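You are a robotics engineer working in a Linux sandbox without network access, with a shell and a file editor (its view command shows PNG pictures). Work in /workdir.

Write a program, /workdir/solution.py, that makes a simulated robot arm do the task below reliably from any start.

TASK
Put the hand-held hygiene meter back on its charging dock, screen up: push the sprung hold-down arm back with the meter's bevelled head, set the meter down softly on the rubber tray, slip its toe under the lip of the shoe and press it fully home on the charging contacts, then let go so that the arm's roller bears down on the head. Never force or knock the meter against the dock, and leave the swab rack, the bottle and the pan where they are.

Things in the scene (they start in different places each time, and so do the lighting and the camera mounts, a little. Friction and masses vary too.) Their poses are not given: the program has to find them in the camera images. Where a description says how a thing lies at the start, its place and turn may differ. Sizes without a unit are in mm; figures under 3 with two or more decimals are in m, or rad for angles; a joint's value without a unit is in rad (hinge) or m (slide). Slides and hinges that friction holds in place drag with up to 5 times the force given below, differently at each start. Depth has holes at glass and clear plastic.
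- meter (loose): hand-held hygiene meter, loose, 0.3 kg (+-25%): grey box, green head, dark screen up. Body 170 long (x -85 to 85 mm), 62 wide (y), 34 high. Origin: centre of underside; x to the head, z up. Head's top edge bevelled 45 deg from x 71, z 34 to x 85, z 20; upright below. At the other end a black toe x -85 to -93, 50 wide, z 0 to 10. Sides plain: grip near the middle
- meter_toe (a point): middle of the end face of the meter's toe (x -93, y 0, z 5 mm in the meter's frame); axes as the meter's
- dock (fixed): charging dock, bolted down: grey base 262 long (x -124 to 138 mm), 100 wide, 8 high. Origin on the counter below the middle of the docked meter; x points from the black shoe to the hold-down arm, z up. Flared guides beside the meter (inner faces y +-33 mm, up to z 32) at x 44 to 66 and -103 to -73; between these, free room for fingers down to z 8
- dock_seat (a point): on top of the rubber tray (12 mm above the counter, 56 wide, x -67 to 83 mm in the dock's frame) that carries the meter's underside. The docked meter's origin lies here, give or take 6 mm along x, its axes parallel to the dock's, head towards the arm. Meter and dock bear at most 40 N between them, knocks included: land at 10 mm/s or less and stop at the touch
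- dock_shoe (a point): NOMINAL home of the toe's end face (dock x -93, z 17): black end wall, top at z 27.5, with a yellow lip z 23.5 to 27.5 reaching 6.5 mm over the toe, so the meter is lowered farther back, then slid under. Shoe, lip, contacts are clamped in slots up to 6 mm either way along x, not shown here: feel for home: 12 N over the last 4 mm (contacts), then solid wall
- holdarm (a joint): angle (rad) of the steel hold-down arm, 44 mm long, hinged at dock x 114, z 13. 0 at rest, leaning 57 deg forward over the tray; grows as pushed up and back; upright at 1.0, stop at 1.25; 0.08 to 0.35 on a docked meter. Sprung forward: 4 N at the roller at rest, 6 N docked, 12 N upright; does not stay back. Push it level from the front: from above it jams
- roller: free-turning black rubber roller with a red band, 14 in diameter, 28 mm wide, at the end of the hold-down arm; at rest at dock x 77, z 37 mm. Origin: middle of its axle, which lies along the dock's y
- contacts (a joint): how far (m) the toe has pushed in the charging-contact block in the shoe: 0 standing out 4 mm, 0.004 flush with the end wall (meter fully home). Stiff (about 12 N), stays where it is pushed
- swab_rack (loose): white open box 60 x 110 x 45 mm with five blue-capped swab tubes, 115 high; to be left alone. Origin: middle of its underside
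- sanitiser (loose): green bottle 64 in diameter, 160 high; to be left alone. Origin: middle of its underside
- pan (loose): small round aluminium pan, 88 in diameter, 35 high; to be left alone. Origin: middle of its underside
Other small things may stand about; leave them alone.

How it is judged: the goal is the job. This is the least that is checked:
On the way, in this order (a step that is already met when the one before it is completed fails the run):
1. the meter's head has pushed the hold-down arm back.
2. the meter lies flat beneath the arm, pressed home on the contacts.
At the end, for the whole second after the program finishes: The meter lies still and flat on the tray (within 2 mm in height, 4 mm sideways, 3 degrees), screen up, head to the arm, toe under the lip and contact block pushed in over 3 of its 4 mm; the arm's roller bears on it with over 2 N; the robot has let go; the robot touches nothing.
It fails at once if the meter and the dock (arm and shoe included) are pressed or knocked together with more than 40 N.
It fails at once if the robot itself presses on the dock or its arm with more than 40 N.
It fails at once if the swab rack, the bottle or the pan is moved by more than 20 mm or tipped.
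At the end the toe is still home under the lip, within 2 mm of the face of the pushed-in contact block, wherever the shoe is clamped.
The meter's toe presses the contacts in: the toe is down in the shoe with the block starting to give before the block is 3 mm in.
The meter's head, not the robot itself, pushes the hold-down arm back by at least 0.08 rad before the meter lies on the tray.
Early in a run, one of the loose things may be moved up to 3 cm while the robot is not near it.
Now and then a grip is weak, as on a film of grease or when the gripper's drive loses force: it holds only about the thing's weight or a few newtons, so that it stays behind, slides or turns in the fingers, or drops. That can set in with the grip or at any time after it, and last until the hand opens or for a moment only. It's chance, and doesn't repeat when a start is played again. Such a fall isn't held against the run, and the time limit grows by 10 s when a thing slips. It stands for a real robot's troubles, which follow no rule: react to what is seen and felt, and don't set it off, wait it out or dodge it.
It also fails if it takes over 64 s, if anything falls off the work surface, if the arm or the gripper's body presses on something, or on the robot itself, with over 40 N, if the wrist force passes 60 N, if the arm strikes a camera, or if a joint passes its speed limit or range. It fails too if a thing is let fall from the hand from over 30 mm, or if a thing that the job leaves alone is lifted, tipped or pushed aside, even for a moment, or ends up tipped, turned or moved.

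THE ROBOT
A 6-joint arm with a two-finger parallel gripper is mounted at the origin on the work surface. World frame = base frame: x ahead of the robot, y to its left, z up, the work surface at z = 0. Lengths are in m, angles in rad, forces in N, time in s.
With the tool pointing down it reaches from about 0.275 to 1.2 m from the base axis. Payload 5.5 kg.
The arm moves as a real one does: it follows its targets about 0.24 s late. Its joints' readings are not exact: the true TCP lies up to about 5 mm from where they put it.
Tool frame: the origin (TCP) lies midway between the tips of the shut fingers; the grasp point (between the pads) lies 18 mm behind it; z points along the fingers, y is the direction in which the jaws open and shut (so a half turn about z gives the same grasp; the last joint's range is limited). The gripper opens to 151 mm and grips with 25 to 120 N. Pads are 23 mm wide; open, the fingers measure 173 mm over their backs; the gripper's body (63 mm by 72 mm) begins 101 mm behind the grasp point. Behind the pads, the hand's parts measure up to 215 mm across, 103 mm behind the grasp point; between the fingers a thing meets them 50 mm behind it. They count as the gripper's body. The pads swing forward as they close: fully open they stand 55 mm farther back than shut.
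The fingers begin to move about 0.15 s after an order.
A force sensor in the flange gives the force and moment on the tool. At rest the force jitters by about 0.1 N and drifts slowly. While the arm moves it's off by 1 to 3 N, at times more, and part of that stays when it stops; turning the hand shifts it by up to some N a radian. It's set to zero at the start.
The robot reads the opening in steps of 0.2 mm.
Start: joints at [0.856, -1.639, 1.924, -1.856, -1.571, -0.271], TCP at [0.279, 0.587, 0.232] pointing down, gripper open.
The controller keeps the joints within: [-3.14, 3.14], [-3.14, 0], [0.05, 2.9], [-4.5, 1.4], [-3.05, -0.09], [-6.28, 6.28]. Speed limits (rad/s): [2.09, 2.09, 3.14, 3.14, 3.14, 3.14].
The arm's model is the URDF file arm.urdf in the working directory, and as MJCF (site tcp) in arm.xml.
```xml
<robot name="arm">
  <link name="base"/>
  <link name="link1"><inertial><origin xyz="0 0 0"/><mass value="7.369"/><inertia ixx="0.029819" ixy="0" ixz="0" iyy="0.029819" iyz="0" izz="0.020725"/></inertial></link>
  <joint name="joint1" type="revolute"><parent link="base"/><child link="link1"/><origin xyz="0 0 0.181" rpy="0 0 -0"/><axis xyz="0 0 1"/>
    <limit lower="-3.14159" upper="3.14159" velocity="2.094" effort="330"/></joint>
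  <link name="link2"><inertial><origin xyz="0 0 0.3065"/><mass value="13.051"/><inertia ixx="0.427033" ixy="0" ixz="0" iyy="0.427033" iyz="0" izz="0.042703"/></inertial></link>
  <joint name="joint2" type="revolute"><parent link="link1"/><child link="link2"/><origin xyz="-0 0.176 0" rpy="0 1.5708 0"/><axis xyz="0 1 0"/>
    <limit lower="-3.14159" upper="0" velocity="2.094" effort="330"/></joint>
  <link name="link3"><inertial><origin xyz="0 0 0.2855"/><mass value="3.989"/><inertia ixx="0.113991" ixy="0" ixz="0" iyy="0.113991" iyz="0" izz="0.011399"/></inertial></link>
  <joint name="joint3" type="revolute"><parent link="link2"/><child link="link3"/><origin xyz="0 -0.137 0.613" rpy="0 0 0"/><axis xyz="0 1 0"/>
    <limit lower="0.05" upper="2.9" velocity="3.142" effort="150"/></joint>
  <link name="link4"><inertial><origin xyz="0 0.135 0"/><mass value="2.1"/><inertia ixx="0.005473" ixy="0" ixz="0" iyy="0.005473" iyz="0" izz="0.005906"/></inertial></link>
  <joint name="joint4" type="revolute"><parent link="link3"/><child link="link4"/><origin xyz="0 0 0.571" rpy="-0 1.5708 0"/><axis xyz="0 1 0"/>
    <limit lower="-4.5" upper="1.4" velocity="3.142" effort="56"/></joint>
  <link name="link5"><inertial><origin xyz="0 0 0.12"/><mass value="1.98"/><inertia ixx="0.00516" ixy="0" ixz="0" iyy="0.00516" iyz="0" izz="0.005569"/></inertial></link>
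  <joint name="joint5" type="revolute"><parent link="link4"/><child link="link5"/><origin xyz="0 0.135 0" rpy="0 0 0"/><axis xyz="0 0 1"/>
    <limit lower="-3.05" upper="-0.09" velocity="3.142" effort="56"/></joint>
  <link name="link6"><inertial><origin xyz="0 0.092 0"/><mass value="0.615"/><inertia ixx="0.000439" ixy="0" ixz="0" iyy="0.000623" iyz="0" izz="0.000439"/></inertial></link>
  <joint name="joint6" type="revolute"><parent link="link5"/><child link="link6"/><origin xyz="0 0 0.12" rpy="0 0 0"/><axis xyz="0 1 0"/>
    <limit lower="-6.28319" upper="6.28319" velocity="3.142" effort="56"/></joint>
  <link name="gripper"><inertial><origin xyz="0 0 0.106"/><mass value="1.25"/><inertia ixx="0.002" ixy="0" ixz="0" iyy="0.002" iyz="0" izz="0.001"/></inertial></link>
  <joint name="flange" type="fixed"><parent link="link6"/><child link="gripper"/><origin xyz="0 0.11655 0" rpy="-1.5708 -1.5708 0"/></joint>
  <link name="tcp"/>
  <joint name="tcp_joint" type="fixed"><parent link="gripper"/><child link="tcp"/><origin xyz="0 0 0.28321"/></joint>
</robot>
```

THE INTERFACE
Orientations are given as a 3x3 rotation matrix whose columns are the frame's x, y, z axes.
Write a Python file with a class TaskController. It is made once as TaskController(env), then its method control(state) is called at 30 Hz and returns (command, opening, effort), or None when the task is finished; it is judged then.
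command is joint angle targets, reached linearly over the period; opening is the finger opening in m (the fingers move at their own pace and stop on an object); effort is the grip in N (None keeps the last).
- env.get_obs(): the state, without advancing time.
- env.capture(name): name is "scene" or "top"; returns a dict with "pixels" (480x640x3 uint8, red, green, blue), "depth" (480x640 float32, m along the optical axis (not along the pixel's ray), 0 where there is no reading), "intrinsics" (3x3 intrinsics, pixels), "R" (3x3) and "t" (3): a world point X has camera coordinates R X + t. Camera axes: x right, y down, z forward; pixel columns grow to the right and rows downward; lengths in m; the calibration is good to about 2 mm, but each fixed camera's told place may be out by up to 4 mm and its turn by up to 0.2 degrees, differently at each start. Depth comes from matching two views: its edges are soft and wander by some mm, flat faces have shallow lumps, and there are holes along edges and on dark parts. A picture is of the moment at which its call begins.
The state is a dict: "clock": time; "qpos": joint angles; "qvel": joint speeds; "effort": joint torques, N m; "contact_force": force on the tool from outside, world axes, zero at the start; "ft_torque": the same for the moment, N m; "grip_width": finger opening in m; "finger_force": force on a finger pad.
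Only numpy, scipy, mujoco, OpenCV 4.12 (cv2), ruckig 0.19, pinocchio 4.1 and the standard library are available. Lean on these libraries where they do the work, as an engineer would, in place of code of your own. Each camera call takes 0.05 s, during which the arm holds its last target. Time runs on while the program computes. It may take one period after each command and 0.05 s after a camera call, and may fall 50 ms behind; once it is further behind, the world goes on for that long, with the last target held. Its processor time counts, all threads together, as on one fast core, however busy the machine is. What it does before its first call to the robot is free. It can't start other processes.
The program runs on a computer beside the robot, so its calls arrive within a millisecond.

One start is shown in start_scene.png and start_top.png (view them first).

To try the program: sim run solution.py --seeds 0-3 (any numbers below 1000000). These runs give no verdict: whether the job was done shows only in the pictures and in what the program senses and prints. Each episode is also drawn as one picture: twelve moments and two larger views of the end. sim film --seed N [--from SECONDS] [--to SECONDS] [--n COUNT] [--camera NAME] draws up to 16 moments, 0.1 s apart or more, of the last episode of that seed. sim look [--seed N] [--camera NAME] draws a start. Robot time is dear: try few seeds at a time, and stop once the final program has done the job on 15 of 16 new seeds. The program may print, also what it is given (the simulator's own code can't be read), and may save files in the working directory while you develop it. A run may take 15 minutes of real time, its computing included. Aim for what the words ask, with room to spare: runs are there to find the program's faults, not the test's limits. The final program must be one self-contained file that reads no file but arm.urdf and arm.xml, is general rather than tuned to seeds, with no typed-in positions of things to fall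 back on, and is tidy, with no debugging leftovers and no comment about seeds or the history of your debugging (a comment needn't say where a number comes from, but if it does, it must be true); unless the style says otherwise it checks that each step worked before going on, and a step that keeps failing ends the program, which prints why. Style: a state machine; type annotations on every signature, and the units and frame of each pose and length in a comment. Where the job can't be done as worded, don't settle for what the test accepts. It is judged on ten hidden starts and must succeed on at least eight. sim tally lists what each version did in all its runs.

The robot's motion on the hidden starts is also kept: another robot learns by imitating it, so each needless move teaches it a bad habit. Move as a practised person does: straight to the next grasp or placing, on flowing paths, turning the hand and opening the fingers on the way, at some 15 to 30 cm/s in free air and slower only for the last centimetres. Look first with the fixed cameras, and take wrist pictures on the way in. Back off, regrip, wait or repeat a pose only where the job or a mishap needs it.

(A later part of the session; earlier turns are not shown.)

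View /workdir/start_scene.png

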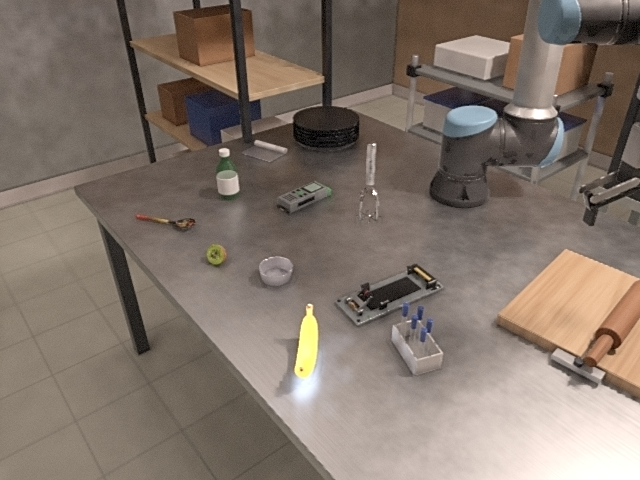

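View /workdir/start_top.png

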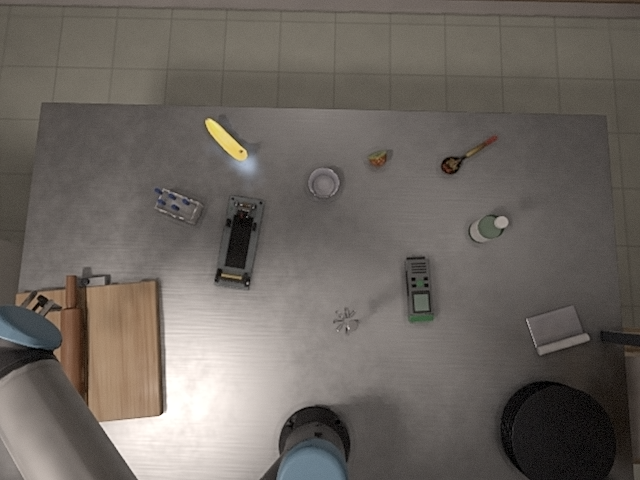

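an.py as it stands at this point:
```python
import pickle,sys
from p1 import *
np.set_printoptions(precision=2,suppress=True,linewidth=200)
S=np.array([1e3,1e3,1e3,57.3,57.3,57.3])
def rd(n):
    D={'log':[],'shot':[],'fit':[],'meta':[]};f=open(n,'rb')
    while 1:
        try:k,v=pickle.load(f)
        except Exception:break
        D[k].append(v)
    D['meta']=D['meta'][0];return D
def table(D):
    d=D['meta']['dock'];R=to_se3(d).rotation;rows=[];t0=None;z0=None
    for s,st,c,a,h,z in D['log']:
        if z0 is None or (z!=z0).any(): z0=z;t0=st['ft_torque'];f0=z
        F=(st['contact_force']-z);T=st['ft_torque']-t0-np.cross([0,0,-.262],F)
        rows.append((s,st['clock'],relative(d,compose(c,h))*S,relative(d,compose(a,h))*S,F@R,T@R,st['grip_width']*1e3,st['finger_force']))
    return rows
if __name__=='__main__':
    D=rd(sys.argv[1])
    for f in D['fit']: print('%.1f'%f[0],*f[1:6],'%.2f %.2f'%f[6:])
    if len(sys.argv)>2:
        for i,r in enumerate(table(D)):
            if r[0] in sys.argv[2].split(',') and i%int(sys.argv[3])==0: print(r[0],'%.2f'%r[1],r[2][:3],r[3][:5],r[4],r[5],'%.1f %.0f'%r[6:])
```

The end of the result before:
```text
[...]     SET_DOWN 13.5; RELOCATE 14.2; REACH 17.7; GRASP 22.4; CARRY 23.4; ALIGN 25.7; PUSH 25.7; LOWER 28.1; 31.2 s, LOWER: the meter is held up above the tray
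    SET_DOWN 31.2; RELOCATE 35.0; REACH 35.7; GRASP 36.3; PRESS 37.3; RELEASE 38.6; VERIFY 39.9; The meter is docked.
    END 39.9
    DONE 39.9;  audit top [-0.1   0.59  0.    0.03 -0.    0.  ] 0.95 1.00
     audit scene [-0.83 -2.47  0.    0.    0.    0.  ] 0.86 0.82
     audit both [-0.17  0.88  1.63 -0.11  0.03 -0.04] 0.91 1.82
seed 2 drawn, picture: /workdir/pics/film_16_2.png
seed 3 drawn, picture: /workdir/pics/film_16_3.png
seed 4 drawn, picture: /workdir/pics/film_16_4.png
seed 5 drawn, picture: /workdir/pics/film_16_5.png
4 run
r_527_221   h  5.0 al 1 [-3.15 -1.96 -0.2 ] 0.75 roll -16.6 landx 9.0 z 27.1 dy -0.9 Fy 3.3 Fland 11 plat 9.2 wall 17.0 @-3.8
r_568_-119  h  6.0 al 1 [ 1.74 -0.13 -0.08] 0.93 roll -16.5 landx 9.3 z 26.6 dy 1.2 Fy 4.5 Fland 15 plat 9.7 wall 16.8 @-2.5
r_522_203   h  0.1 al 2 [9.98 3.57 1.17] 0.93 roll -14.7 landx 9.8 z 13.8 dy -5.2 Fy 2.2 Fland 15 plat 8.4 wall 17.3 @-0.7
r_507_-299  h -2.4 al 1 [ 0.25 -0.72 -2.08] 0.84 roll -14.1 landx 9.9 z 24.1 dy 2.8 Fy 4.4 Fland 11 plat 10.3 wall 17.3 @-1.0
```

```bash
cd /workdir; python3 an.py data/r_568_-119.pkl LOWER,SET_DOWN,GRASP 2; python3 an.py data/r_527_221.pkl LOWER 2 | grep LOWER
```

```bash
cd /workdir; python3 an.py data/r_507_-299.pkl LOWER 3
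```

```text
3.0 REACH 1 (0, 1, 3) [-27.73 377.32   0.   177.94   0.     0.  ] [-25.91 366.69   0.   178.62   0.     0.  ] 0.40 0.97
3.0 REACH 1 (0, 1, 3) [-10.1  366.67   0.   177.94   0.     0.  ] [ -8.86 366.05   0.   178.22   0.     0.  ] 0.97 1.00
3.0 REACH 1 (0, 1, 3) [  -9.09  368.57    0.   -176.09    0.      0.  ] [ -8.86 366.05   0.   178.22   0.     0.  ] 0.97 1.00
3.0 REACH 1 (0, 1, 3) [ -7.35 364.32   0.   171.94  -0.     0.  ] [ -8.86 366.05   0.   178.22  -0.     0.  ] 0.97 1.00
3.0 REACH 1 (0, 1, 3) [ -9.79 358.39   0.   165.94  -0.     0.  ] [ -8.86 366.04   0.   178.21  -0.     0.  ] 0.97 1.00
5.4 CARRY 1 (0, 1) [ -9.62 362.21  45.16 177.38  -0.1   -0.  ] [ -8.61 362.29  45.16 177.38  -0.1   -0.  ] 0.93 0.64
5.4 CARRY 1 (0, 1) [ -8.61 362.29  45.16 177.38  -0.1   -0.  ] [ -8.6  362.28  45.16 177.38  -0.1   -0.  ] 0.91 0.64
5.4 CARRY 1 (0, 1, 4) [ -8.6  362.28  45.16 177.38  -0.1   -0.  ] [ -8.58 362.29  45.16 177.38  -0.07  -0.  ] 0.92 0.64
7.9 ALIGN 1 (0, 1) [-25.04  -1.06  59.92   0.52   0.02   0.02] [-26.24  -0.25  59.92   0.52   0.02   0.02] 0.94 0.44
7.9 ALIGN 1 (0, 1) [-26.24  -0.25  59.92   0.52   0.02   0.02] [-26.26  -0.13  59.92   0.52   0.02   0.02] 0.93 0.44
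7.9 ALIGN 1 (0, 1, 4) [-26.26  -0.13  59.92   0.52   0.02   0.02] [-25.46   0.28  59.92   0.52  -0.73   0.02] 0.94 0.44
10.6 PUSH 1 (0, 1) [14.01  0.42 31.64 -0.02  0.22  0.05] [14.19  0.31 31.64 -0.02  0.22  0.05] 0.94 0.54
10.6 PUSH 1 (0, 1) [14.19  0.31 31.64 -0.02  0.22  0.05] [14.21  0.43 31.64 -0.02  0.22  0.05] 0.93 0.54
10.6 PUSH 1 (0, 1, 4) [14.21  0.43 31.64 -0.02  0.22  0.05] [14.57  0.54 31.64 -0.02 -0.14  0.05] 0.95 0.54
16.5 RELOCATE 1 (0, 1) [10.03  0.   12.    0.   -0.    0.  ] [10.32 -0.85 12.    0.   -0.    0.  ] 0.95 0.58
16.5 RELOCATE 1 (0, 1, 4) [10.32 -0.85 12.    0.   -0.    0.  ] [ 9.82 -1.15 12.    0.    0.52  0.  ] 0.95 0.58
21.2 VERIFY 1 (0, 1) [ 4.03  0.   12.    0.   -0.    0.  ] [ 4.32 -1.16 12.    0.   -0.    0.  ] 0.93 0.90
21.2 VERIFY 1 (0, 1, 4) [ 4.32 -1.16 12.    0.   -0.    0.  ] [ 4.4  -1.11 12.    0.   -0.09 -0.  ] 0.93 0.89
GRASP 4.17 [ -8.86 366.05   4.  ] [ -8.98 366.11   5.9  178.22  -0.01] [0.79 0.22 0.65] [-0.08  0.11 -0.  ] 108.0 0
GRASP 4.24 [ -8.86 366.05   4.  ] [ -8.94 366.08   5.15 178.22  -0.01] [0.88 0.36 0.62] [-0.12  0.13  0.  ] 108.0 0
GRASP 4.31 [ -8.86 366.05   4.  ] [ -8.91 366.07   4.7  178.22  -0.01] [ 0.77 -0.15  0.53] [0.01 0.09 0.  ] 106.4 0
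GRASP 4.38 [ -8.86 366.05   4.  ] [ -8.89 366.06   4.42 178.22  -0.  ] [ 0.49 -0.25  0.75] [ 0.04  0.02 -0.01] 96.3 0
GRASP 4.44 [ -8.86 366.05   4.  ] [ -8.88 366.06   4.25 178.22  -0.  ] [ 0.32 -0.01  0.55] [-0.03 -0.02  0.  ] 85.8 0
GRASP 4.51 [ -8.86 366.05   4.  ] [ -8.88 366.05   4.15 178.22  -0.  ] [ 0.22 -0.04  1.15] [-0.01 -0.05 -0.  ] 75.0 0
GRASP 4.58 [ -8.86 366.05   4.  ] [ -8.87 366.05   4.09 178.22  -0.  ] [ 0.01  0.2  -0.  ] [-0.05  0.01  0.  ] 64.3 0
GRASP 4.64 [ -8.86 366.05   4.  ] [ -7.85 366.15   4.91 178.22   0.11] [-2.31  1.15 13.52] [-0.18  0.34  0.  ] 58.9 107
GRASP 4.71 [ -8.86 366.05   4.  ] [ -7.88 366.15   4.88 178.22   0.1 ] [-1.86  1.26 13.29] [-0.31  0.38 -0.  ] 58.9 107
LOWER 10.71 [17.53  2.06 32.4 ] [14.65  2.49 31.59 -0.02  0.22] [-9.71 -4.15 -6.74] [-0.34  1.55 -0.33] 58.7 109
LOWER 10.78 [17.53  2.04 31.8 ] [14.95  2.5  31.52 -0.02  0.23] [-9.84 -4.11 -7.41] [-0.37  1.53 -0.33] 58.7 109
LOWER 10.84 [17.53  2.01 31.2 ] [15.15  2.49 31.34 -0.02  0.23] [-9.51 -4.09 -7.6 ] [-0.39  1.63 -0.33] 58.7 109
LOWER 10.91 [17.53  1.98 30.6 ] [15.26  2.49 31.02 -0.02  0.23] [-9.39 -4.33 -6.98] [-0.34  1.64 -0.33] 58.7 109
LOWER 10.97 [17.53  1.95 30.  ] [15.34  2.48 30.6  -0.02  0.23] [-9.28 -4.28 -7.36] [-0.34  1.62 -0.33] 58.7 109
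LOWER 11.04 [17.53  1.92 29.4 ] [15.39  2.47 30.12 -0.02  0.23] [-9.4  -4.18 -7.04] [-0.32  1.55 -0.31] 58.7 109
LOWER 11.11 [17.53  1.9  28.8 ] [15.43  2.45 29.6  -0.02  0.23] [-9.16 -4.03 -6.97] [-0.3   1.56 -0.3 ] 58.7 109
LOWER 11.18 [17.53  1.88 28.2 ] [15.46  2.43 29.06 -0.02  0.23] [-9.05 -3.81 -7.13] [-0.3   1.54 -0.28] 58.7 109
LOWER 11.24 [17.53  1.87 27.6 ] [15.49  2.41 28.49 -0.02  0.22] [-9.18 -3.74 -6.66] [-0.29  1.49 -0.27] 58.7 109
LOWER 11.31 [17.53  1.86 27.  ] [15.5   2.38 27.93 -0.02  0.22] [-9.52 -3.55 -6.01] [-0.25  1.56 -0.23] 58.7 108
LOWER 11.38 [17.53  0.86 29.13] [15.53  2.35 27.39 -0.02  0.22] [-10.76  -2.88  -3.95] [-0.3   1.51 -0.2 ] 58.7 109
LOWER 11.44 [17.53  0.86 29.13] [15.52  2.31 26.9  -0.02  0.22] [-11.97  -2.17  -3.18] [-0.17  1.47 -0.13] 58.7 109
LOWER 11.51 [17.53  0.86 29.13] [15.47  2.22 26.87 -0.01  0.23] [-11.94  -1.01  -3.3 ] [-0.03  1.47 -0.03] 58.7 109
LOWER 11.57 [17.53  0.86 29.13] [15.44  2.12 27.03 -0.01  0.23] [-11.65   0.04  -4.16] [0.08 1.45 0.05] 58.7 109
LOWER 11.64 [17.53  0.86 29.13] [15.38  2.05 27.17 -0.    0.23] [-11.02   0.65  -5.13] [0.14 1.53 0.1 ] 58.7 109
LOWER 11.71 [17.53  0.86 28.53] [15.34  2.01 27.26 -0.    0.24] [-10.81   1.37  -5.45] [0.05 1.54 0.12] 58.7 109
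LOWER 11.78 [17.53  0.86 27.93] [15.31  1.98 27.29 -0.    0.24] [-10.51   1.19  -5.77] [0.22 1.6  0.13] 58.7 109
LOWER 11.84 [17.53  0.86 27.33] [15.31  1.95 27.17  0.    0.24] [-10.98   1.74  -5.5 ] [0.21 1.53 0.16] 58.7 109
LOWER 11.91 [17.53  0.86 26.73] [15.34  1.92 26.95  0.    0.24] [-11.23   1.72  -3.89] [0.33 1.58 0.2 ] 58.7 109
LOWER 11.97 [17.53  1.86 28.86] [15.39  1.87 26.63  0.    0.23] [-12.16   1.95  -2.37] [0.28 1.53 0.19] 58.7 109
LOWER 12.04 [17.53  1.86 28.86] [15.4   1.84 26.29  0.    0.23] [-13.15   0.87  -1.75] [0.14 1.52 0.12] 58.7 109
LOWER 12.11 [17.53  1.86 28.86] [15.37  1.95 26.38 -0.    0.24] [-12.38  -0.18  -2.37] [-0.03  1.65  0.02] 58.7 109
LOWER 12.18 [17.53  1.86 28.86] [15.36  2.06 26.65 -0.01  0.24] [-11.21  -1.35  -4.16] [-0.22  1.79 -0.09] 58.7 109
LOWER 12.24 [17.53  1.86 28.86] [15.34  2.16 26.87 -0.01  0.24] [-10.95  -2.52  -5.7 ] [-0.23  1.74 -0.16] 58.7 109
LOWER 12.31 [17.53  1.86 28.26] [15.34  2.25 27.04 -0.01  0.24] [-10.31  -2.73  -6.15] [-0.26  1.79 -0.19] 58.7 109
LOWER 12.38 [17.53  1.86 27.66] [15.36  2.3  27.12 -0.02  0.24] [-10.87  -2.85  -6.1 ] [-0.25  1.61 -0.18] 58.7 109
LOWER 12.44 [17.53  1.86 27.06] [15.39  2.33 27.05 -0.02  0.23] [-10.82  -2.95  -5.16] [-0.24  1.69 -0.19] 58.7 109
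LOWER 12.51 [17.53  1.86 26.46] [15.43  2.33 26.84 -0.02  0.23] [-12.12  -2.32  -3.98] [-0.32  1.48 -0.18] 58.7 109
LOWER 12.57 [17.53  0.86 28.89] [15.49  2.32 26.53 -0.02  0.22] [-12.18  -1.95  -1.56] [-0.26  1.62 -0.14] 58.7 109
LOWER 12.64 [17.53  0.86 28.89] [15.45  2.21 26.4  -0.01  0.22] [-12.24  -1.37  -2.13] [-0.03  1.7  -0.06] 58.7 109
LOWER 12.71 [17.53  0.86 28.89] [15.42  2.13 26.58 -0.01  0.23] [-12.06  -0.29  -3.5 ] [0.03 1.61 0.01] 58.7 109
LOWER 12.78 [17.53  0.86 28.89] [15.37  2.07 26.78 -0.01  0.23] [-11.26   0.2   -4.52] [0.14 1.71 0.06] 58.7 109
LOWER 12.84 [17.53  0.86 28.59] [15.31  2.02 26.91 -0.    0.24] [-11.13   1.14  -5.26] [0.03 1.65 0.1 ] 58.7 109
LOWER 12.91 [17.53  0.86 27.99] [15.27  1.99 26.99 -0.    0.25] [-10.72   1.32  -5.94] [0.09 1.7  0.12] 58.7 109
LOWER 12.97 [17.53  0.86 27.39] [15.25  1.97 26.96  0.    0.25] [-10.75   1.38  -5.73] [0.19 1.71 0.14] 58.7 109
LOWER 13.04 [17.53  0.86 26.79] [15.26  1.94 26.79  0.    0.25] [-11.52   1.83  -4.42] [0.21 1.61 0.17] 58.7 109
LOWER 13.11 [17.53  0.86 26.19] [15.31  1.91 26.52  0.    0.24] [-12.37   1.87  -2.69] [0.37 1.56 0.22] 58.7 109
LOWER 13.18 [17.53  1.86 28.62] [15.36  1.84 26.18  0.    0.23] [-12.8    1.57  -1.07] [0.2  1.65 0.17] 58.7 109
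LOWER 13.24 [17.53  1.86 28.62] [15.37  1.9  26.05  0.    0.24] [-13.18   0.31  -1.84] [0.04 1.54 0.05] 58.7 109
LOWER 13.31 [17.53  1.86 28.62] [15.37  1.99 26.29 -0.    0.24] [-12.5   -0.58  -3.26] [-0.19  1.62 -0.05] 58.7 109
LOWER 13.38 [17.53  1.86 28.62] [15.34  2.1  26.53 -0.01  0.24] [-11.33  -1.94  -4.81] [-0.24  1.81 -0.14] 58.7 109
SET_DOWN 13.44 [17.53  1.86 28.62] [15.32  2.22 26.72 -0.01  0.24] [-10.97  -2.05  -5.71] [-0.26  1.82 -0.15] 58.7 109
SET_DOWN 13.51 [17.53  1.86 28.62] [15.33  2.3  26.86 -0.01  0.24] [-10.86  -2.26  -5.83] [-0.26  1.75 -0.16] 58.7 109
SET_DOWN 13.57 [17.53  1.86 28.62] [15.33  2.36 26.95 -0.02  0.24] [-11.02  -1.98  -6.18] [-0.37  1.65 -0.17] 58.7 109
SET_DOWN 13.64 [17.53  1.86 28.62] [15.34  2.39 27.02 -0.02  0.24] [-10.16  -2.18  -6.02] [-0.37  1.86 -0.17] 58.7 109
SET_DOWN 13.71 [17.53  1.86 28.62] [15.34  2.41 27.05 -0.02  0.24] [-10.42  -2.77  -6.63] [-0.27  1.77 -0.2 ] 58.7 109
SET_DOWN 13.78 [17.53  1.86 28.02] [15.34  2.42 27.08 -0.02  0.24] [-10.58  -2.84  -6.55] [-0.27  1.71 -0.19] 58.7 109
SET_DOWN 13.84 [17.53  1.86 27.42] [15.35  2.43 27.05 -0.02  0.24] [-10.61  -2.31  -6.06] [-0.29  1.72 -0.17] 58.7 109
SET_DOWN 13.91 [17.53  1.86 26.82] [15.39  2.43 26.92 -0.02  0.23] [-10.99  -2.    -4.97] [-0.31  1.71 -0.16] 58.7 109
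SET_DOWN 13.97 [17.53  1.86 26.22] [15.43  2.41 26.67 -0.01  0.23] [-12.11  -1.54  -3.47] [-0.28  1.57 -0.13] 58.7 109
SET_DOWN 14.04 [17.53  1.86 25.62] [15.49  2.39 26.34 -0.01  0.22] [-12.8   -1.14  -0.95] [-0.13  1.58 -0.07] 58.7 109
SET_DOWN 14.11 [17.53  1.86 25.02] [15.51  2.44 25.9  -0.01  0.22] [-13.32   0.04  -0.76] [-0.13  1.57 -0.  ] 58.7 109
SET_DOWN 14.18 [17.53  1.86 24.42] [15.49  2.49 25.36 -0.01  0.22] [-13.28  -0.13  -0.42] [0.   1.64 0.01] 58.7 109
SET_DOWN 14.24 [17.53  1.86 23.82] [15.45  2.53 24.78 -0.01  0.23] [-13.5   -0.02  -0.95] [0.01 1.66 0.01] 58.7 109
SET_DOWN 14.31 [17.53  1.86 23.59] [15.41  2.55 24.18 -0.01  0.23] [-13.47   0.13  -1.01] [-0.01  1.72  0.03] 58.7 109
SET_DOWN 14.38 [17.53  1.86 23.35] [15.37  2.57 23.6  -0.01  0.23] [-13.76   0.06  -0.71] [-0.01  1.71  0.02] 58.7 109
SET_DOWN 14.44 [17.53  1.86 23.12] [15.33  2.58 23.09 -0.01  0.24] [-13.78  -0.25  -0.95] [0.07 1.79 0.03] 58.7 109
SET_DOWN 14.51 [17.53  1.86 22.89] [15.3   2.6  22.67 -0.01  0.24] [-14.09   0.19  -1.03] [-0.04  1.75  0.03] 58.7 109
SET_DOWN 14.57 [17.53  1.86 22.65] [15.28  2.6  22.31 -0.01  0.24] [-14.56  -0.08  -0.88] [0.03 1.69 0.02] 58.7 109
SET_DOWN 14.64 [17.53  1.86 22.42] [15.26  2.61 21.99 -0.01  0.25] [-14.91  -0.5   -1.23] [0.14 1.61 0.02] 58.7 109
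SET_DOWN 14.71 [17.53  1.86 22.19] [15.24  2.62 21.71 -0.01  0.25] [-15.02   0.09  -1.25] [-0.02  1.63  0.02] 58.7 109
SET_DOWN 14.78 [17.53  1.86 21.95] [15.23  2.62 21.44 -0.01  0.25] [-14.77  -0.08  -1.26] [0.01 1.73 0.03] 58.7 109
SET_DOWN 14.84 [17.53  1.86 21.72] [15.21  2.62 21.17 -0.01  0.25] [-15.51  -0.47  -1.53] [0.11 1.57 0.03] 58.7 109
SET_DOWN 14.91 [17.53  1.86 21.49] [15.2   2.63 20.93 -0.01  0.25] [-15.15  -0.15  -1.06] [0.02 1.72 0.03] 58.7 109
SET_DOWN 14.97 [17.53  1.86 21.25] [15.18  2.63 20.68 -0.01  0.25] [-15.39  -0.25  -1.09] [0.03 1.68 0.03] 58.7 109
SET_DOWN 15.04 [17.53  1.86 21.02] [15.16  2.63 20.43 -0.01  0.25] [-15.6   -0.69  -1.05] [0.15 1.66 0.03] 58.7 109
SET_DOWN 15.11 [17.53  1.86 20.79] [15.15  2.64 20.18 -0.01  0.26] [-15.23  -0.31  -1.23] [0.02 1.78 0.03] 58.7 109
SET_DOWN 15.18 [17.53  1.86 20.55] [15.14  2.64 19.94 -0.01  0.26] [-15.19  -0.67  -1.23] [0.1  1.83 0.03] 58.7 109
SET_DOWN 15.24 [17.53  1.86 20.32] [15.12  2.64 19.7  -0.01  0.26] [-15.68  -0.6   -0.78] [0.06 1.74 0.03] 58.7 109
SET_DOWN 15.31 [17.53  1.86 20.09] [15.11  2.64 19.46 -0.01  0.26] [-15.55  -0.54  -1.42] [0.05 1.81 0.04] 58.7 109
SET_DOWN 15.38 [17.53  1.86 19.85] [15.09  2.64 19.21 -0.01  0.26] [-15.1   -0.57  -1.17] [0.03 1.94 0.04] 58.7 109
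SET_DOWN 15.44 [17.53  1.86 19.62] [15.08  2.65 18.97 -0.01  0.26] [-15.62  -1.38  -1.59] [0.23 1.84 0.04] 58.7 109
SET_DOWN 15.51 [17.53  1.86 19.39] [15.06  2.65 18.73 -0.01  0.27] [-15.08  -0.9   -1.64] [0.09 2.02 0.04] 58.7 109
SET_DOWN 15.57 [17.53  1.86 19.15] [15.05  2.65 18.49 -0.01  0.27] [-15.22  -1.18  -1.89] [0.14 2.01 0.05] 58.7 109
SET_DOWN 15.64 [17.53  1.86 18.92] [15.03  2.65 18.25 -0.01  0.27] [-15.03  -0.66  -1.25] [0.01 2.1  0.05] 58.7 109
SET_DOWN 15.71 [17.53  1.86 18.69] [15.02  2.66 18.   -0.01  0.27] [-14.92  -1.21  -1.62] [0.14 2.14 0.06] 58.7 109
SET_DOWN 15.78 [17.53  1.86 18.45] [15.    2.65 17.76 -0.01  0.27] [-14.82  -0.85  -1.59] [0.02 2.19 0.06] 58.7 109
SET_DOWN 15.84 [17.53  1.86 18.22] [14.99  2.66 17.52 -0.01  0.27] [-15.01  -1.22  -1.51] [0.1  2.2  0.06] 58.7 109
GRASP 17.09 [13.1   1.21 11.13] [14.52  1.43 13.69  0.   -0.07] [0.84 0.82 0.35] [-0.21  0.22 -0.  ] 108.0 0
GRASP 17.16 [13.1   1.21 11.13] [13.99  1.37 12.78 -0.   -0.08] [ 1.06  0.6  -0.  ] [-0.14  0.27 -0.01] 108.0 0
GRASP 17.23 [13.1   1.21 11.13] [13.65  1.32 12.16 -0.   -0.09] [1.1  0.63 0.18] [-0.15  0.29 -0.  ] 108.0 0
GRASP 17.29 [13.1   1.21 11.13] [13.44  1.28 11.76 -0.   -0.09] [ 1.18  0.46 -0.41] [-0.11  0.29 -0.01] 101.7 0
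GRASP 17.36 [13.1   1.21 11.13] [13.3   1.26 11.51 -0.   -0.1 ] [ 0.79  0.57 -0.  ] [-0.13  0.18 -0.01] 90.9 0
GRASP 17.43 [13.1   1.21 11.13] [13.22  1.24 11.36 -0.   -0.1 ] [0.51 0.59 0.19] [-0.14  0.12 -0.01] 80.4 0
GRASP 17.49 [13.1   1.21 11.13] [13.17  1.23 11.27 -0.   -0.1 ] [0.19 0.24 0.04] [-0.06  0.05  0.  ] 69.7 0
GRASP 17.56 [13.1   1.21 11.13] [13.05  1.37 11.21  0.01 -0.09] [-9.23  4.1  11.86] [0.95 1.27 0.3 ] 61.4 25
GRASP 17.62 [13.1   1.21 11.13] [13.07  1.34 11.29  0.01 -0.1 ] [-4.63  2.61  8.26] [0.61 0.51 0.26] 61.4 25
GRASP 17.69 [13.1   1.21 11.73] [13.07  1.34 11.29  0.01 -0.1 ] [-4.75  2.94  8.8 ] [0.56 0.51 0.26] 61.4 25
GRASP 17.76 [13.1   1.21 11.73] [13.39  1.11 11.91  0.01 -0.13] [-10.62   5.78  24.68] [1.1  1.42 0.25] 59.1 103
GRASP 17.82 [13.1   1.21 11.73] [13.39  1.12 11.95  0.01 -0.14] [-7.84  4.23 17.45] [0.83 0.93 0.26] 59.1 103
GRASP 17.89 [13.1   1.21 11.73] [13.37  1.13 11.98  0.01 -0.14] [-5.71  2.87 14.21] [0.8  0.71 0.25] 58.9 104
GRASP 17.96 [13.1   1.21 11.73] [13.37  1.14 12.    0.01 -0.13] [-4.26  2.38 11.85] [0.66 0.56 0.26] 58.9 104
GRASP 18.02 [13.1   1.21 11.73] [13.36  1.14 12.01  0.01 -0.13] [-3.17  2.07  9.83] [0.57 0.52 0.26] 58.9 105
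LOWER 11.14 [16.54  0.18 32.7 ] [12.77 -0.21 31.47  0.02  0.24] [-8.68  2.19 -7.55] [0.33 1.59 0.18] 58.7 109
LOWER 11.26 [16.54  0.18 32.1 ] [13.55 -0.22 31.43  0.02  0.25] [-9.4   2.37 -7.16] [0.3  1.47 0.18] 58.7 109
LOWER 11.32 [16.54  0.18 31.5 ] [13.79 -0.21 31.32  0.02  0.25] [-9.39  2.18 -7.63] [0.35 1.48 0.18] 58.7 109
LOWER 11.39 [16.54  0.18 30.9 ] [13.94 -0.21 31.08  0.02  0.25] [-9.7   2.47 -7.5 ] [0.27 1.39 0.17] 58.7 109
LOWER 11.46 [16.54  0.18 30.3 ] [14.04 -0.21 30.72  0.02  0.25] [-9.27  2.39 -7.17] [0.29 1.48 0.17] 58.7 109
LOWER 11.53 [16.54  0.18 29.7 ] [14.1  -0.21 30.27  0.02  0.24] [-9.23  2.4  -7.68] [0.28 1.45 0.18] 58.7 109
LOWER 11.59 [16.54  0.18 29.1 ] [14.15 -0.21 29.78  0.02  0.24] [-9.32  2.28 -7.17] [0.3  1.39 0.18] 58.7 109
LOWER 11.66 [16.54  0.18 28.5 ] [14.18 -0.21 29.25  0.02  0.24] [-8.57  2.94 -7.43] [0.13 1.53 0.17] 58.7 109
LOWER 11.72 [16.54  0.18 27.9 ] [14.22 -0.21 28.69  0.02  0.24] [-8.29  2.56 -7.08] [0.21 1.59 0.15] 58.7 109
LOWER 11.79 [16.54  0.18 27.3 ] [14.23 -0.2  28.14  0.02  0.24] [-9.16  2.2  -5.86] [0.25 1.57 0.13] 58.7 109
LOWER 11.86 [16.54  1.18 29.43] [14.23 -0.19 27.58  0.02  0.24] [-10.11   2.02  -4.17] [0.2  1.62 0.1 ] 58.7 109
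LOWER 11.93 [16.54  1.18 29.43] [14.18 -0.13 27.08  0.02  0.24] [-11.27   1.2   -2.87] [0.22 1.6  0.07] 58.7 109
LOWER 11.99 [16.54  1.18 29.43] [14.11 -0.01 27.04  0.02  0.25] [-10.91   0.16  -3.68] [ 0.05  1.68 -0.05] 58.7 109
LOWER 12.06 [16.54  1.18 29.43] [14.1   0.09 27.21  0.02  0.25] [-10.5   -0.8   -5.08] [-0.1   1.66 -0.13] 58.7 109
LOWER 12.12 [16.54  1.18 29.43] [14.07  0.17 27.36  0.01  0.25] [-10.1   -1.14  -6.01] [-0.25  1.68 -0.18] 58.7 109
LOWER 12.19 [16.54  1.18 28.83] [14.03  0.21 27.46  0.01  0.26] [-9.7  -1.65 -6.69] [-0.25  1.7  -0.21] 58.7 108
LOWER 12.26 [16.54  1.18 28.23] [14.02  0.26 27.5   0.01  0.26] [-9.43 -1.34 -6.5 ] [-0.46  1.76 -0.23] 58.7 108
LOWER 12.32 [16.54  1.18 27.63] [14.02  0.28 27.38  0.    0.26] [-9.73 -2.27 -5.45] [-0.35  1.76 -0.25] 58.7 108
LOWER 12.39 [16.54  1.18 27.03] [14.05  0.31 27.15  0.    0.26] [-10.64  -2.58  -3.93] [-0.39  1.66 -0.29] 58.7 109
LOWER 12.46 [16.54  0.18 29.16] [14.09  0.38 26.83  0.01  0.25] [-11.22  -1.92  -2.92] [-0.3   1.76 -0.23] 58.7 109
LOWER 12.53 [16.54  0.18 29.16] [14.1   0.44 26.49  0.01  0.25] [-11.84  -0.78  -2.49] [-0.2   1.8  -0.15] 58.7 109
LOWER 12.59 [16.54  0.18 29.16] [14.07  0.32 26.59  0.01  0.26] [-11.56   0.52  -3.41] [-0.07  1.75 -0.04] 58.7 109
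LOWER 12.66 [16.54  0.18 29.16] [14.06  0.2  26.86  0.02  0.26] [-10.83   2.    -5.25] [0.06 1.75 0.07] 58.7 109
LOWER 12.72 [16.54  0.18 29.16] [14.04  0.1  27.08  0.02  0.26] [-10.09   2.75  -6.26] [0.2  1.78 0.14] 58.7 109
LOWER 12.79 [16.54  0.18 28.56] [14.04  0.01 27.25  0.02  0.26] [-9.45  2.8  -6.47] [0.27 1.85 0.16] 58.7 109
LOWER 12.86 [16.54  0.18 27.96] [14.07 -0.05 27.34  0.02  0.25] [-9.77  2.97 -6.71] [0.3  1.75 0.18] 58.7 109
LOWER 12.93 [16.54  0.18 27.36] [14.08 -0.07 27.26  0.02  0.25] [-10.47   2.81  -5.82] [0.36 1.65 0.19] 58.7 109
LOWER 12.99 [16.54  0.18 26.76] [14.11 -0.08 27.04  0.03  0.25] [-10.58   2.9   -4.32] [0.27 1.76 0.17] 58.7 109
LOWER 13.06 [16.54  1.18 29.19] [14.17 -0.07 26.73  0.03  0.24] [-12.24   1.69  -2.7 ] [0.32 1.57 0.11] 58.7 109
LOWER 13.12 [16.54  1.18 29.19] [14.07 -0.01 26.57  0.02  0.25] [-11.8    1.01  -2.73] [0.11 1.76 0.03] 58.7 109
LOWER 13.19 [16.54  1.18 29.19] [14.07  0.08 26.77  0.02  0.25] [-11.74  -0.11  -3.77] [ 0.    1.62 -0.06] 58.7 109
LOWER 13.26 [16.54  1.18 29.19] [14.04  0.17 26.97  0.02  0.26] [-10.88  -0.4   -5.21] [-0.22  1.7  -0.12] 58.7 109
LOWER 13.32 [16.54  1.18 28.89] [14.    0.22 27.11  0.01  0.26] [-10.42  -1.16  -5.62] [-0.19  1.7  -0.16] 58.7 109
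LOWER 13.39 [16.54  1.18 28.29] [13.98  0.26 27.21  0.01  0.27] [-10.04  -1.16  -6.37] [-0.3   1.74 -0.18] 58.7 109
LOWER 13.46 [16.54  1.18 27.69] [13.97  0.29 27.18  0.01  0.27] [-10.17  -1.65  -6.15] [-0.31  1.73 -0.22] 58.7 109
LOWER 13.53 [16.54  1.18 27.09] [13.99  0.32 27.01  0.01  0.26] [-10.73  -2.25  -4.66] [-0.28  1.71 -0.25] 58.7 109
LOWER 13.59 [16.54  0.18 29.22] [14.02  0.35 26.74  0.01  0.26] [-11.91  -2.2   -2.86] [-0.43  1.58 -0.26] 58.7 109
LOWER 13.66 [16.54  0.18 29.22] [14.06  0.39 26.45  0.01  0.26] [-12.24  -1.16  -2.04] [-0.18  1.69 -0.17] 58.7 109
LOWER 13.72 [16.54  0.18 29.22] [14.05  0.28 26.58  0.01  0.26] [-11.77   0.27  -3.34] [-0.09  1.69 -0.06] 58.7 109
LOWER 13.79 [16.54  0.18 29.22] [14.03  0.17 26.86  0.02  0.26] [-10.58   1.38  -5.73] [0.15 1.8  0.05] 58.7 109
LOWER 13.86 [16.54  0.18 29.22] [14.02  0.06 27.09  0.02  0.26] [-9.67  1.97 -6.82] [0.3  1.88 0.12] 58.7 109
```

```text
3.5 REACH 1 (0, 1, 3) [ 51.19 433.87   0.   -21.22   0.     0.  ] [ 49.29 436.66   0.   -21.53   0.     0.  ] 0.96 0.96
6.0 CARRY 1 (0, 1) [ 44.15 428.32  47.88 -20.42   0.1    0.01] [ 44.65 427.85  47.88 -20.42   0.1    0.01] 0.75 0.64
6.0 CARRY 1 (0, 1) [ 44.65 427.85  47.88 -20.42   0.1    0.01] [ 44.76 427.93  47.88 -20.42   0.1    0.01] 0.75 0.63
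6.0 CARRY 1 (0, 1, 4) [ 44.76 427.93  47.88 -20.42   0.1    0.01] [ 45.16 427.93  47.88 -20.42  -0.67   0.01] 0.76 0.63
8.0 ALIGN 1 (0, 1) [-27.48  -3.94  59.76  -0.17   0.03   0.02] [-27.57  -3.2   59.76  -0.17   0.03   0.02] 0.85 0.47
8.0 ALIGN 1 (0, 1) [-27.47  -0.94  59.76  -0.17   0.03   0.02] [-27.47  -0.94  59.76  -0.17   0.03   0.02] 0.00 0.00
8.0 ALIGN 1 (0, 1) [-27.57  -3.2   59.76  -0.17   0.03   0.02] [-27.57  -3.14  59.76  -0.17   0.03   0.02] 0.83 0.48
8.0 ALIGN 1 (0, 1, 4) [-27.57  -3.14  59.76  -0.17   0.03   0.02] [-27.91  -3.48  59.76  -0.17   0.48   0.02] 0.85 0.48
10.4 PUSH 1 (0, 1) [ 6.08  0.42 31.96 -0.02  0.17  0.05] [ 6.24  1.44 31.96 -0.02  0.17  0.05] 0.91 0.50
10.4 PUSH 1 (0, 1) [ 6.24  1.44 31.96 -0.02  0.17  0.05] [ 6.25  1.53 31.96 -0.02  0.17  0.05] 0.89 0.51
10.4 PUSH 1 (0, 1, 4) [ 6.25  1.53 31.96 -0.02  0.17  0.05] [ 5.91  1.26 31.96 -0.02  0.57  0.05] 0.91 0.51
14.8 RELOCATE 1 (0, 1) [-1.37 -9.   12.    0.    0.    0.  ] [ -0.57 -20.67  12.     0.     0.     0.  ] 0.83 0.35
14.8 RELOCATE 1 (0, 1, 4) [ -0.57 -20.67  12.     0.     0.     0.  ] [ -1.21 -21.67  12.     0.     1.33   0.  ] 0.78 0.30
17.7 RELOCATE 1 (0, 1, 3) [ 8.96 -6.9   0.    2.08 -0.    0.  ] [ 6.9  -7.8   0.    0.15 -0.    0.  ] 0.92 0.90
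17.7 RELOCATE 1 (0, 1, 3) [ 7.04 -5.91  0.   -5.92  0.    0.  ] [ 6.9  -7.8   0.    0.14 -0.    0.  ] 0.92 0.90
17.7 RELOCATE 1 (0, 1, 3) [  8.21 -13.8    0.    10.08  -0.     0.  ] [ 6.91 -7.81  0.    0.19 -0.    0.  ] 0.92 0.90
17.7 RELOCATE 1 (0, 1, 3) [  74.15   -4.57    0.   -173.93    0.      0.  ] [  74.88   -4.18    0.   -175.03    0.      0.  ] 0.59 0.96
17.7 RELOCATE 2 (0, 1, 2, 3, 4, 5) [ 4.71  6.01 18.51  0.15 -1.36 16.22] [ 3.97  3.52 18.35  0.56  0.2  11.74] 0.87 1.47
25.7 ALIGN 1 (0, 1) [-28.08   0.11  57.92   0.     0.02   0.02] [-27.81  -0.75  57.92   0.     0.02   0.02] 0.86 0.40
25.7 ALIGN 1 (0, 1) [-28.08   3.11  57.92   0.     0.02   0.02] [-28.08   3.11  57.92   0.     0.02   0.02] 0.00 0.00
25.7 ALIGN 1 (0, 1) [-27.81  -0.75  57.92   0.     0.02   0.02] [-27.75  -0.72  57.92   0.     0.02   0.02] 0.84 0.38
25.7 ALIGN 1 (0, 1, 4) [-27.75  -0.72  57.92   0.     0.02   0.02] [-27.71  -0.7   57.92   0.    -0.11   0.02] 0.86 0.39
28.1 PUSH 1 (0, 1) [ 6.08  0.41 31.98 -0.02  0.17  0.05] [ 6.33  1.44 31.98 -0.02  0.17  0.05] 0.90 0.39
28.1 PUSH 1 (0, 1) [ 6.33  1.44 31.98 -0.02  0.17  0.05] [ 6.36  1.58 31.98 -0.02  0.17  0.05] 0.89 0.40
28.1 PUSH 1 (0, 1, 4) [ 6.36  1.58 31.98 -0.02  0.17  0.05] [ 6.1   1.32 31.98 -0.02  0.46  0.05] 0.91 0.40
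35.7 RELOCATE 1 (0, 1) [ 1.63 -3.   12.    0.    0.    0.  ] [ 1.23 -3.24 12.    0.    0.    0.  ] 0.89 0.38
35.7 RELOCATE 1 (0, 1, 4) [ 1.23 -3.24 12.    0.    0.    0.  ] [ 0.05 -4.11 12.    0.    1.28  0.  ] 0.90 0.38
39.9 VERIFY 1 (0, 1) [-4.37 -3.   12.    0.    0.    0.  ] [-3.24 -2.51 12.    0.    0.    0.  ] 0.91 0.74
39.9 VERIFY 1 (0, 1, 4) [-3.24 -2.51 12.    0.    0.    0.  ] [-3.29 -2.51 12.    0.    0.08  0.  ] 0.91 0.75
LOWER 10.43 [ 9.13  5.2  32.7 ] [ 6.08  5.62 31.96 -0.02  0.17] [-8.46 -1.69 -3.29] [-0.34  1.28 -0.2 ] 58.7 108
LOWER 10.57 [ 9.13  5.2  31.8 ] [ 7.03  5.64 31.86 -0.02  0.17] [-8.63 -1.97 -3.91] [-0.33  1.22 -0.21] 58.7 108
LOWER 10.68 [ 9.13  5.2  30.9 ] [ 7.29  5.65 31.53 -0.02  0.18] [-8.44 -2.22 -3.99] [-0.28  1.24 -0.21] 58.7 108
LOWER 10.78 [ 9.13  5.2  30.  ] [ 7.4   5.66 30.92 -0.02  0.18] [-7.98 -2.62 -4.38] [-0.27  1.3  -0.24] 58.7 108
LOWER 10.88 [ 9.13  5.2  29.1 ] [ 7.44  5.67 30.16 -0.02  0.18] [-7.76 -2.39 -4.89] [-0.38  1.25 -0.25] 58.7 108
LOWER 10.97 [ 9.13  5.2  28.2 ] [ 7.46  5.68 29.31 -0.02  0.18] [-7.15 -2.28 -5.31] [-0.47  1.32 -0.25] 58.7 108
LOWER 11.07 [ 9.13  5.2  27.3 ] [ 7.48  5.68 28.45 -0.02  0.18] [-6.73 -2.51 -5.17] [-0.41  1.34 -0.25] 58.7 108
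LOWER 11.18 [ 9.13  5.2  26.4 ] [ 7.51  5.68 27.58 -0.02  0.18] [-6.89 -2.65 -5.54] [-0.35  1.25 -0.23] 58.7 108
LOWER 11.28 [ 9.13  5.2  25.5 ] [ 7.53  5.67 26.7  -0.02  0.18] [-5.79 -2.51 -5.33] [-0.37  1.49 -0.23] 58.7 108
LOWER 11.38 [ 9.13  5.2  24.6 ] [ 7.54  5.69 25.81 -0.02  0.17] [-6.41 -2.17 -5.71] [-0.36  1.28 -0.2 ] 58.7 108
LOWER 11.47 [ 9.13  5.2  23.7 ] [ 7.56  5.68 24.93 -0.02  0.17] [-6.96 -2.3  -4.81] [-0.37  1.1  -0.18] 58.7 108
LOWER 11.57 [ 9.13  4.2  25.53] [ 7.71  5.54 24.18 -0.01  0.16] [-7.45 -2.46 -0.06] [-0.25  1.29  0.03] 58.7 109
LOWER 11.68 [ 9.13  4.2  25.53] [ 7.91  5.29 23.87 -0.01  0.13] [-8.4  -0.67  3.32] [0.08 1.17 0.2 ] 58.7 109
LOWER 11.78 [ 9.13  4.2  25.53] [ 7.91  5.22 24.04 -0.    0.13] [-6.36  0.79 -0.98] [0.13 0.95 0.16] 58.7 109
LOWER 11.88 [ 9.13  4.2  25.23] [ 7.85  5.18 24.19 -0.    0.14] [-5.22  0.96 -3.01] [0.3  1.   0.13] 58.7 109
LOWER 11.97 [ 9.13  4.2  24.33] [ 7.77  5.15 24.22  0.    0.15] [-5.23  2.09 -2.99] [0.19 0.99 0.15] 58.7 109
LOWER 12.07 [ 9.13  5.2  26.16] [ 7.78  5.1  24.03  0.    0.15] [-7.18  2.84  0.07] [0.38 1.05 0.26] 58.7 109
LOWER 12.18 [ 9.13  5.2  26.16] [ 7.84  5.18 23.92  0.01  0.14] [-6.72  1.48 -0.01] [0.36 1.06 0.24] 58.7 109
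LOWER 12.28 [ 9.13  5.2  26.16] [ 7.8   5.36 24.32  0.    0.15] [-5.28 -0.59 -4.38] [0.   1.08 0.01] 58.7 109
LOWER 12.38 [ 9.13  5.2  25.86] [ 7.64  5.52 24.6  -0.01  0.16] [-6.03 -2.03 -6.21] [-0.2   1.11 -0.11] 58.7 109
LOWER 12.47 [ 9.13  5.2  24.96] [ 7.59  5.6  24.74 -0.01  0.17] [-6.08 -2.49 -6.19] [-0.29  1.17 -0.16] 58.7 109
LOWER 12.57 [ 9.13  5.2  24.06] [ 7.61  5.6  24.59 -0.01  0.17] [-7.35 -2.71 -4.54] [-0.27  1.09 -0.13] 58.7 109
LOWER 12.68 [ 9.13  4.2  26.19] [ 7.73  5.52 24.21 -0.01  0.15] [-7.61 -2.65 -0.62] [-0.17  1.21 -0.01] 58.7 109
LOWER 12.78 [ 9.13  4.2  26.19] [ 7.76  5.34 24.22 -0.01  0.15] [-6.48 -1.37 -2.42] [0.03 1.07 0.03] 58.7 109
LOWER 12.88 [ 9.13  4.2  26.19] [ 7.68  5.28 24.46 -0.01  0.16] [-5.91  0.15 -5.36] [0.01 1.05 0.03] 58.7 109
LOWER 12.97 [ 9.13  4.2  25.59] [ 7.53  5.25 24.59 -0.    0.17] [-5.7   0.46 -6.21] [0.13 1.22 0.05] 58.7 109
LOWER 13.07 [ 9.13  4.2  24.69] [ 7.47  5.22 24.58 -0.    0.18] [-5.96  1.11 -5.59] [0.11 1.22 0.08] 58.7 109
LOWER 13.18 [ 9.13  4.2  23.79] [ 7.51  5.16 24.3   0.    0.18] [-7.04  0.91 -3.41] [0.41 1.17 0.16] 58.7 109
LOWER 13.28 [ 9.13  5.2  26.22] [ 7.69  5.1  23.97  0.    0.16] [-7.63  1.41  0.73] [0.53 1.23 0.28] 58.7 109
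LOWER 13.38 [ 9.13  5.2  26.22] [ 7.73  5.3  24.26  0.    0.15] [-5.71 -0.11 -4.18] [0.09 1.07 0.06] 58.7 109
LOWER 13.47 [ 9.13  5.2  26.22] [ 7.64  5.49 24.58 -0.01  0.16] [-5.46 -2.01 -5.94] [-0.11  1.24 -0.1 ] 58.7 109
LOWER 28.22 [ 9.13  6.02 32.1 ] [ 6.9   6.46 31.92 -0.02  0.17] [-9.42 -2.36 -2.49] [-0.19  1.17 -0.24] 58.7 110
LOWER 28.32 [ 9.13  6.02 31.2 ] [ 7.23  6.46 31.7  -0.02  0.17] [-8.71 -2.59 -3.41] [-0.14  1.33 -0.25] 58.7 110
LOWER 28.42 [ 9.13  6.02 30.3 ] [ 7.37  6.48 31.17 -0.02  0.18] [-8.97 -2.48 -3.23] [-0.22  1.2  -0.26] 58.7 110
LOWER 28.52 [ 9.13  6.02 29.4 ] [ 7.42  6.49 30.43 -0.02  0.18] [-8.7  -3.07 -3.88] [-0.16  1.17 -0.28] 58.7 109
LOWER 28.62 [ 9.13  6.02 28.5 ] [ 7.44  6.51 29.6  -0.02  0.18] [-8.62 -2.91 -4.39] [-0.25  1.1  -0.28] 58.7 109
LOWER 28.72 [ 9.13  6.02 27.6 ] [ 7.44  6.52 28.72 -0.02  0.18] [-7.64 -3.06 -5.15] [-0.27  1.25 -0.29] 58.7 109
LOWER 28.82 [ 9.13  6.02 26.7 ] [ 7.45  6.53 27.83 -0.02  0.18] [-7.76 -3.13 -5.04] [-0.18  1.14 -0.28] 58.7 109
LOWER 28.92 [ 9.13  6.02 25.8 ] [ 7.47  6.53 26.95 -0.02  0.18] [-7.38 -3.24 -4.7 ] [-0.2   1.22 -0.25] 58.7 109
LOWER 29.02 [ 9.13  6.02 24.9 ] [ 7.53  6.48 26.11 -0.02  0.18] [-7.21 -2.97 -4.5 ] [-0.33  1.26 -0.14] 58.7 109
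LOWER 29.12 [ 9.13  6.02 24.  ] [ 7.61  6.4  25.3  -0.01  0.17] [-7.17 -3.5  -3.06] [-0.36  1.33  0.01] 58.7 109
LOWER 29.22 [ 9.13  5.02 26.13] [ 7.77  6.23 24.59 -0.01  0.15] [-7.16 -4.06 -0.01] [-0.37  1.41  0.17] 58.7 110
LOWER 29.32 [ 9.13  5.02 26.13] [ 7.8   6.01 24.4  -0.01  0.15] [-6.42 -2.57 -1.91] [-0.28  1.23  0.25] 58.7 110
LOWER 29.42 [ 9.13  5.02 26.13] [ 7.74  5.94 24.55 -0.    0.15] [-5.16 -1.51 -4.76] [-0.1   1.17  0.24] 58.7 109
LOWER 29.52 [ 9.13  5.02 25.53] [ 7.65  5.92 24.69  0.    0.16] [-5.8  -0.59 -4.95] [0.03 1.08 0.25] 58.7 109
LOWER 29.62 [ 9.13  5.02 24.63] [ 7.61  5.89 24.68  0.    0.17] [-6.32 -0.13 -3.43] [0.19 1.12 0.28] 58.7 109
LOWER 29.72 [ 9.13  4.02 26.46] [ 7.63  5.8  24.4   0.    0.16] [-7.33 -0.01 -1.5 ] [0.13 1.19 0.32] 58.7 110
LOWER 29.82 [ 9.13  4.02 26.46] [ 7.65  5.65 24.16  0.01  0.16] [-6.45  0.55 -2.7 ] [0.22 1.11 0.33] 58.7 109
LOWER 29.92 [ 9.13  4.02 26.46] [ 7.53  5.57 24.37  0.01  0.17] [-6.18  2.16 -5.21] [0.38 1.08 0.35] 58.7 109
LOWER 30.02 [ 9.13  4.02 26.16] [ 7.38  5.53 24.57  0.01  0.19] [-6.35  2.9  -5.63] [0.62 1.13 0.39] 58.7 109
LOWER 30.12 [ 9.13  4.02 25.26] [ 7.32  5.5  24.66  0.02  0.2 ] [-5.89  3.82 -5.79] [0.62 1.28 0.41] 58.7 109
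LOWER 30.22 [ 9.13  4.02 24.36] [ 7.33  5.39 24.49  0.02  0.19] [-7.06  3.25 -4.  ] [0.65 1.18 0.39] 58.7 109
LOWER 30.32 [ 9.13  4.02 23.46] [ 7.39  5.25 24.04  0.01  0.19] [-7.52  3.03 -2.94] [0.52 1.13 0.4 ] 58.7 109
LOWER 30.42 [ 9.13  5.02 25.89] [ 7.58  5.14 23.62  0.02  0.17] [-7.85  2.8   0.39] [0.65 1.19 0.48] 58.7 110
LOWER 30.52 [ 9.13  5.02 25.89] [ 7.62  5.33 23.85  0.01  0.17] [-5.84  1.32 -3.53] [0.21 1.13 0.29] 58.7 110
LOWER 30.62 [ 9.13  5.02 25.89] [ 7.55  5.52 24.16  0.    0.17] [-5.46 -0.38 -5.31] [0.01 1.32 0.13] 58.7 109
LOWER 30.72 [ 9.13  5.02 24.99] [ 7.49  5.61 24.36 -0.    0.18] [-5.75 -1.03 -5.53] [-0.11  1.32  0.07] 58.7 109
LOWER 30.82 [ 9.13  5.02 24.09] [ 7.51  5.63 24.31 -0.    0.18] [-6.73 -1.04 -4.33] [-0.12  1.31  0.07] 58.7 109
LOWER 30.92 [ 9.13  4.02 25.92] [ 7.59  5.58 23.98 -0.    0.17] [-7.27 -0.98 -1.85] [-0.09  1.31  0.18] 58.7 110
LOWER 31.02 [ 9.13  4.02 25.92] [ 7.69  5.4  23.78 -0.    0.16] [-6.67 -0.03 -1.63] [0.14 1.36 0.3 ] 58.7 110
LOWER 31.12 [ 9.13  4.02 25.92] [ 7.63  5.34 24.    0.    0.16] [-5.86  1.27 -5.27] [0.17 1.1  0.22] 58.7 109
```

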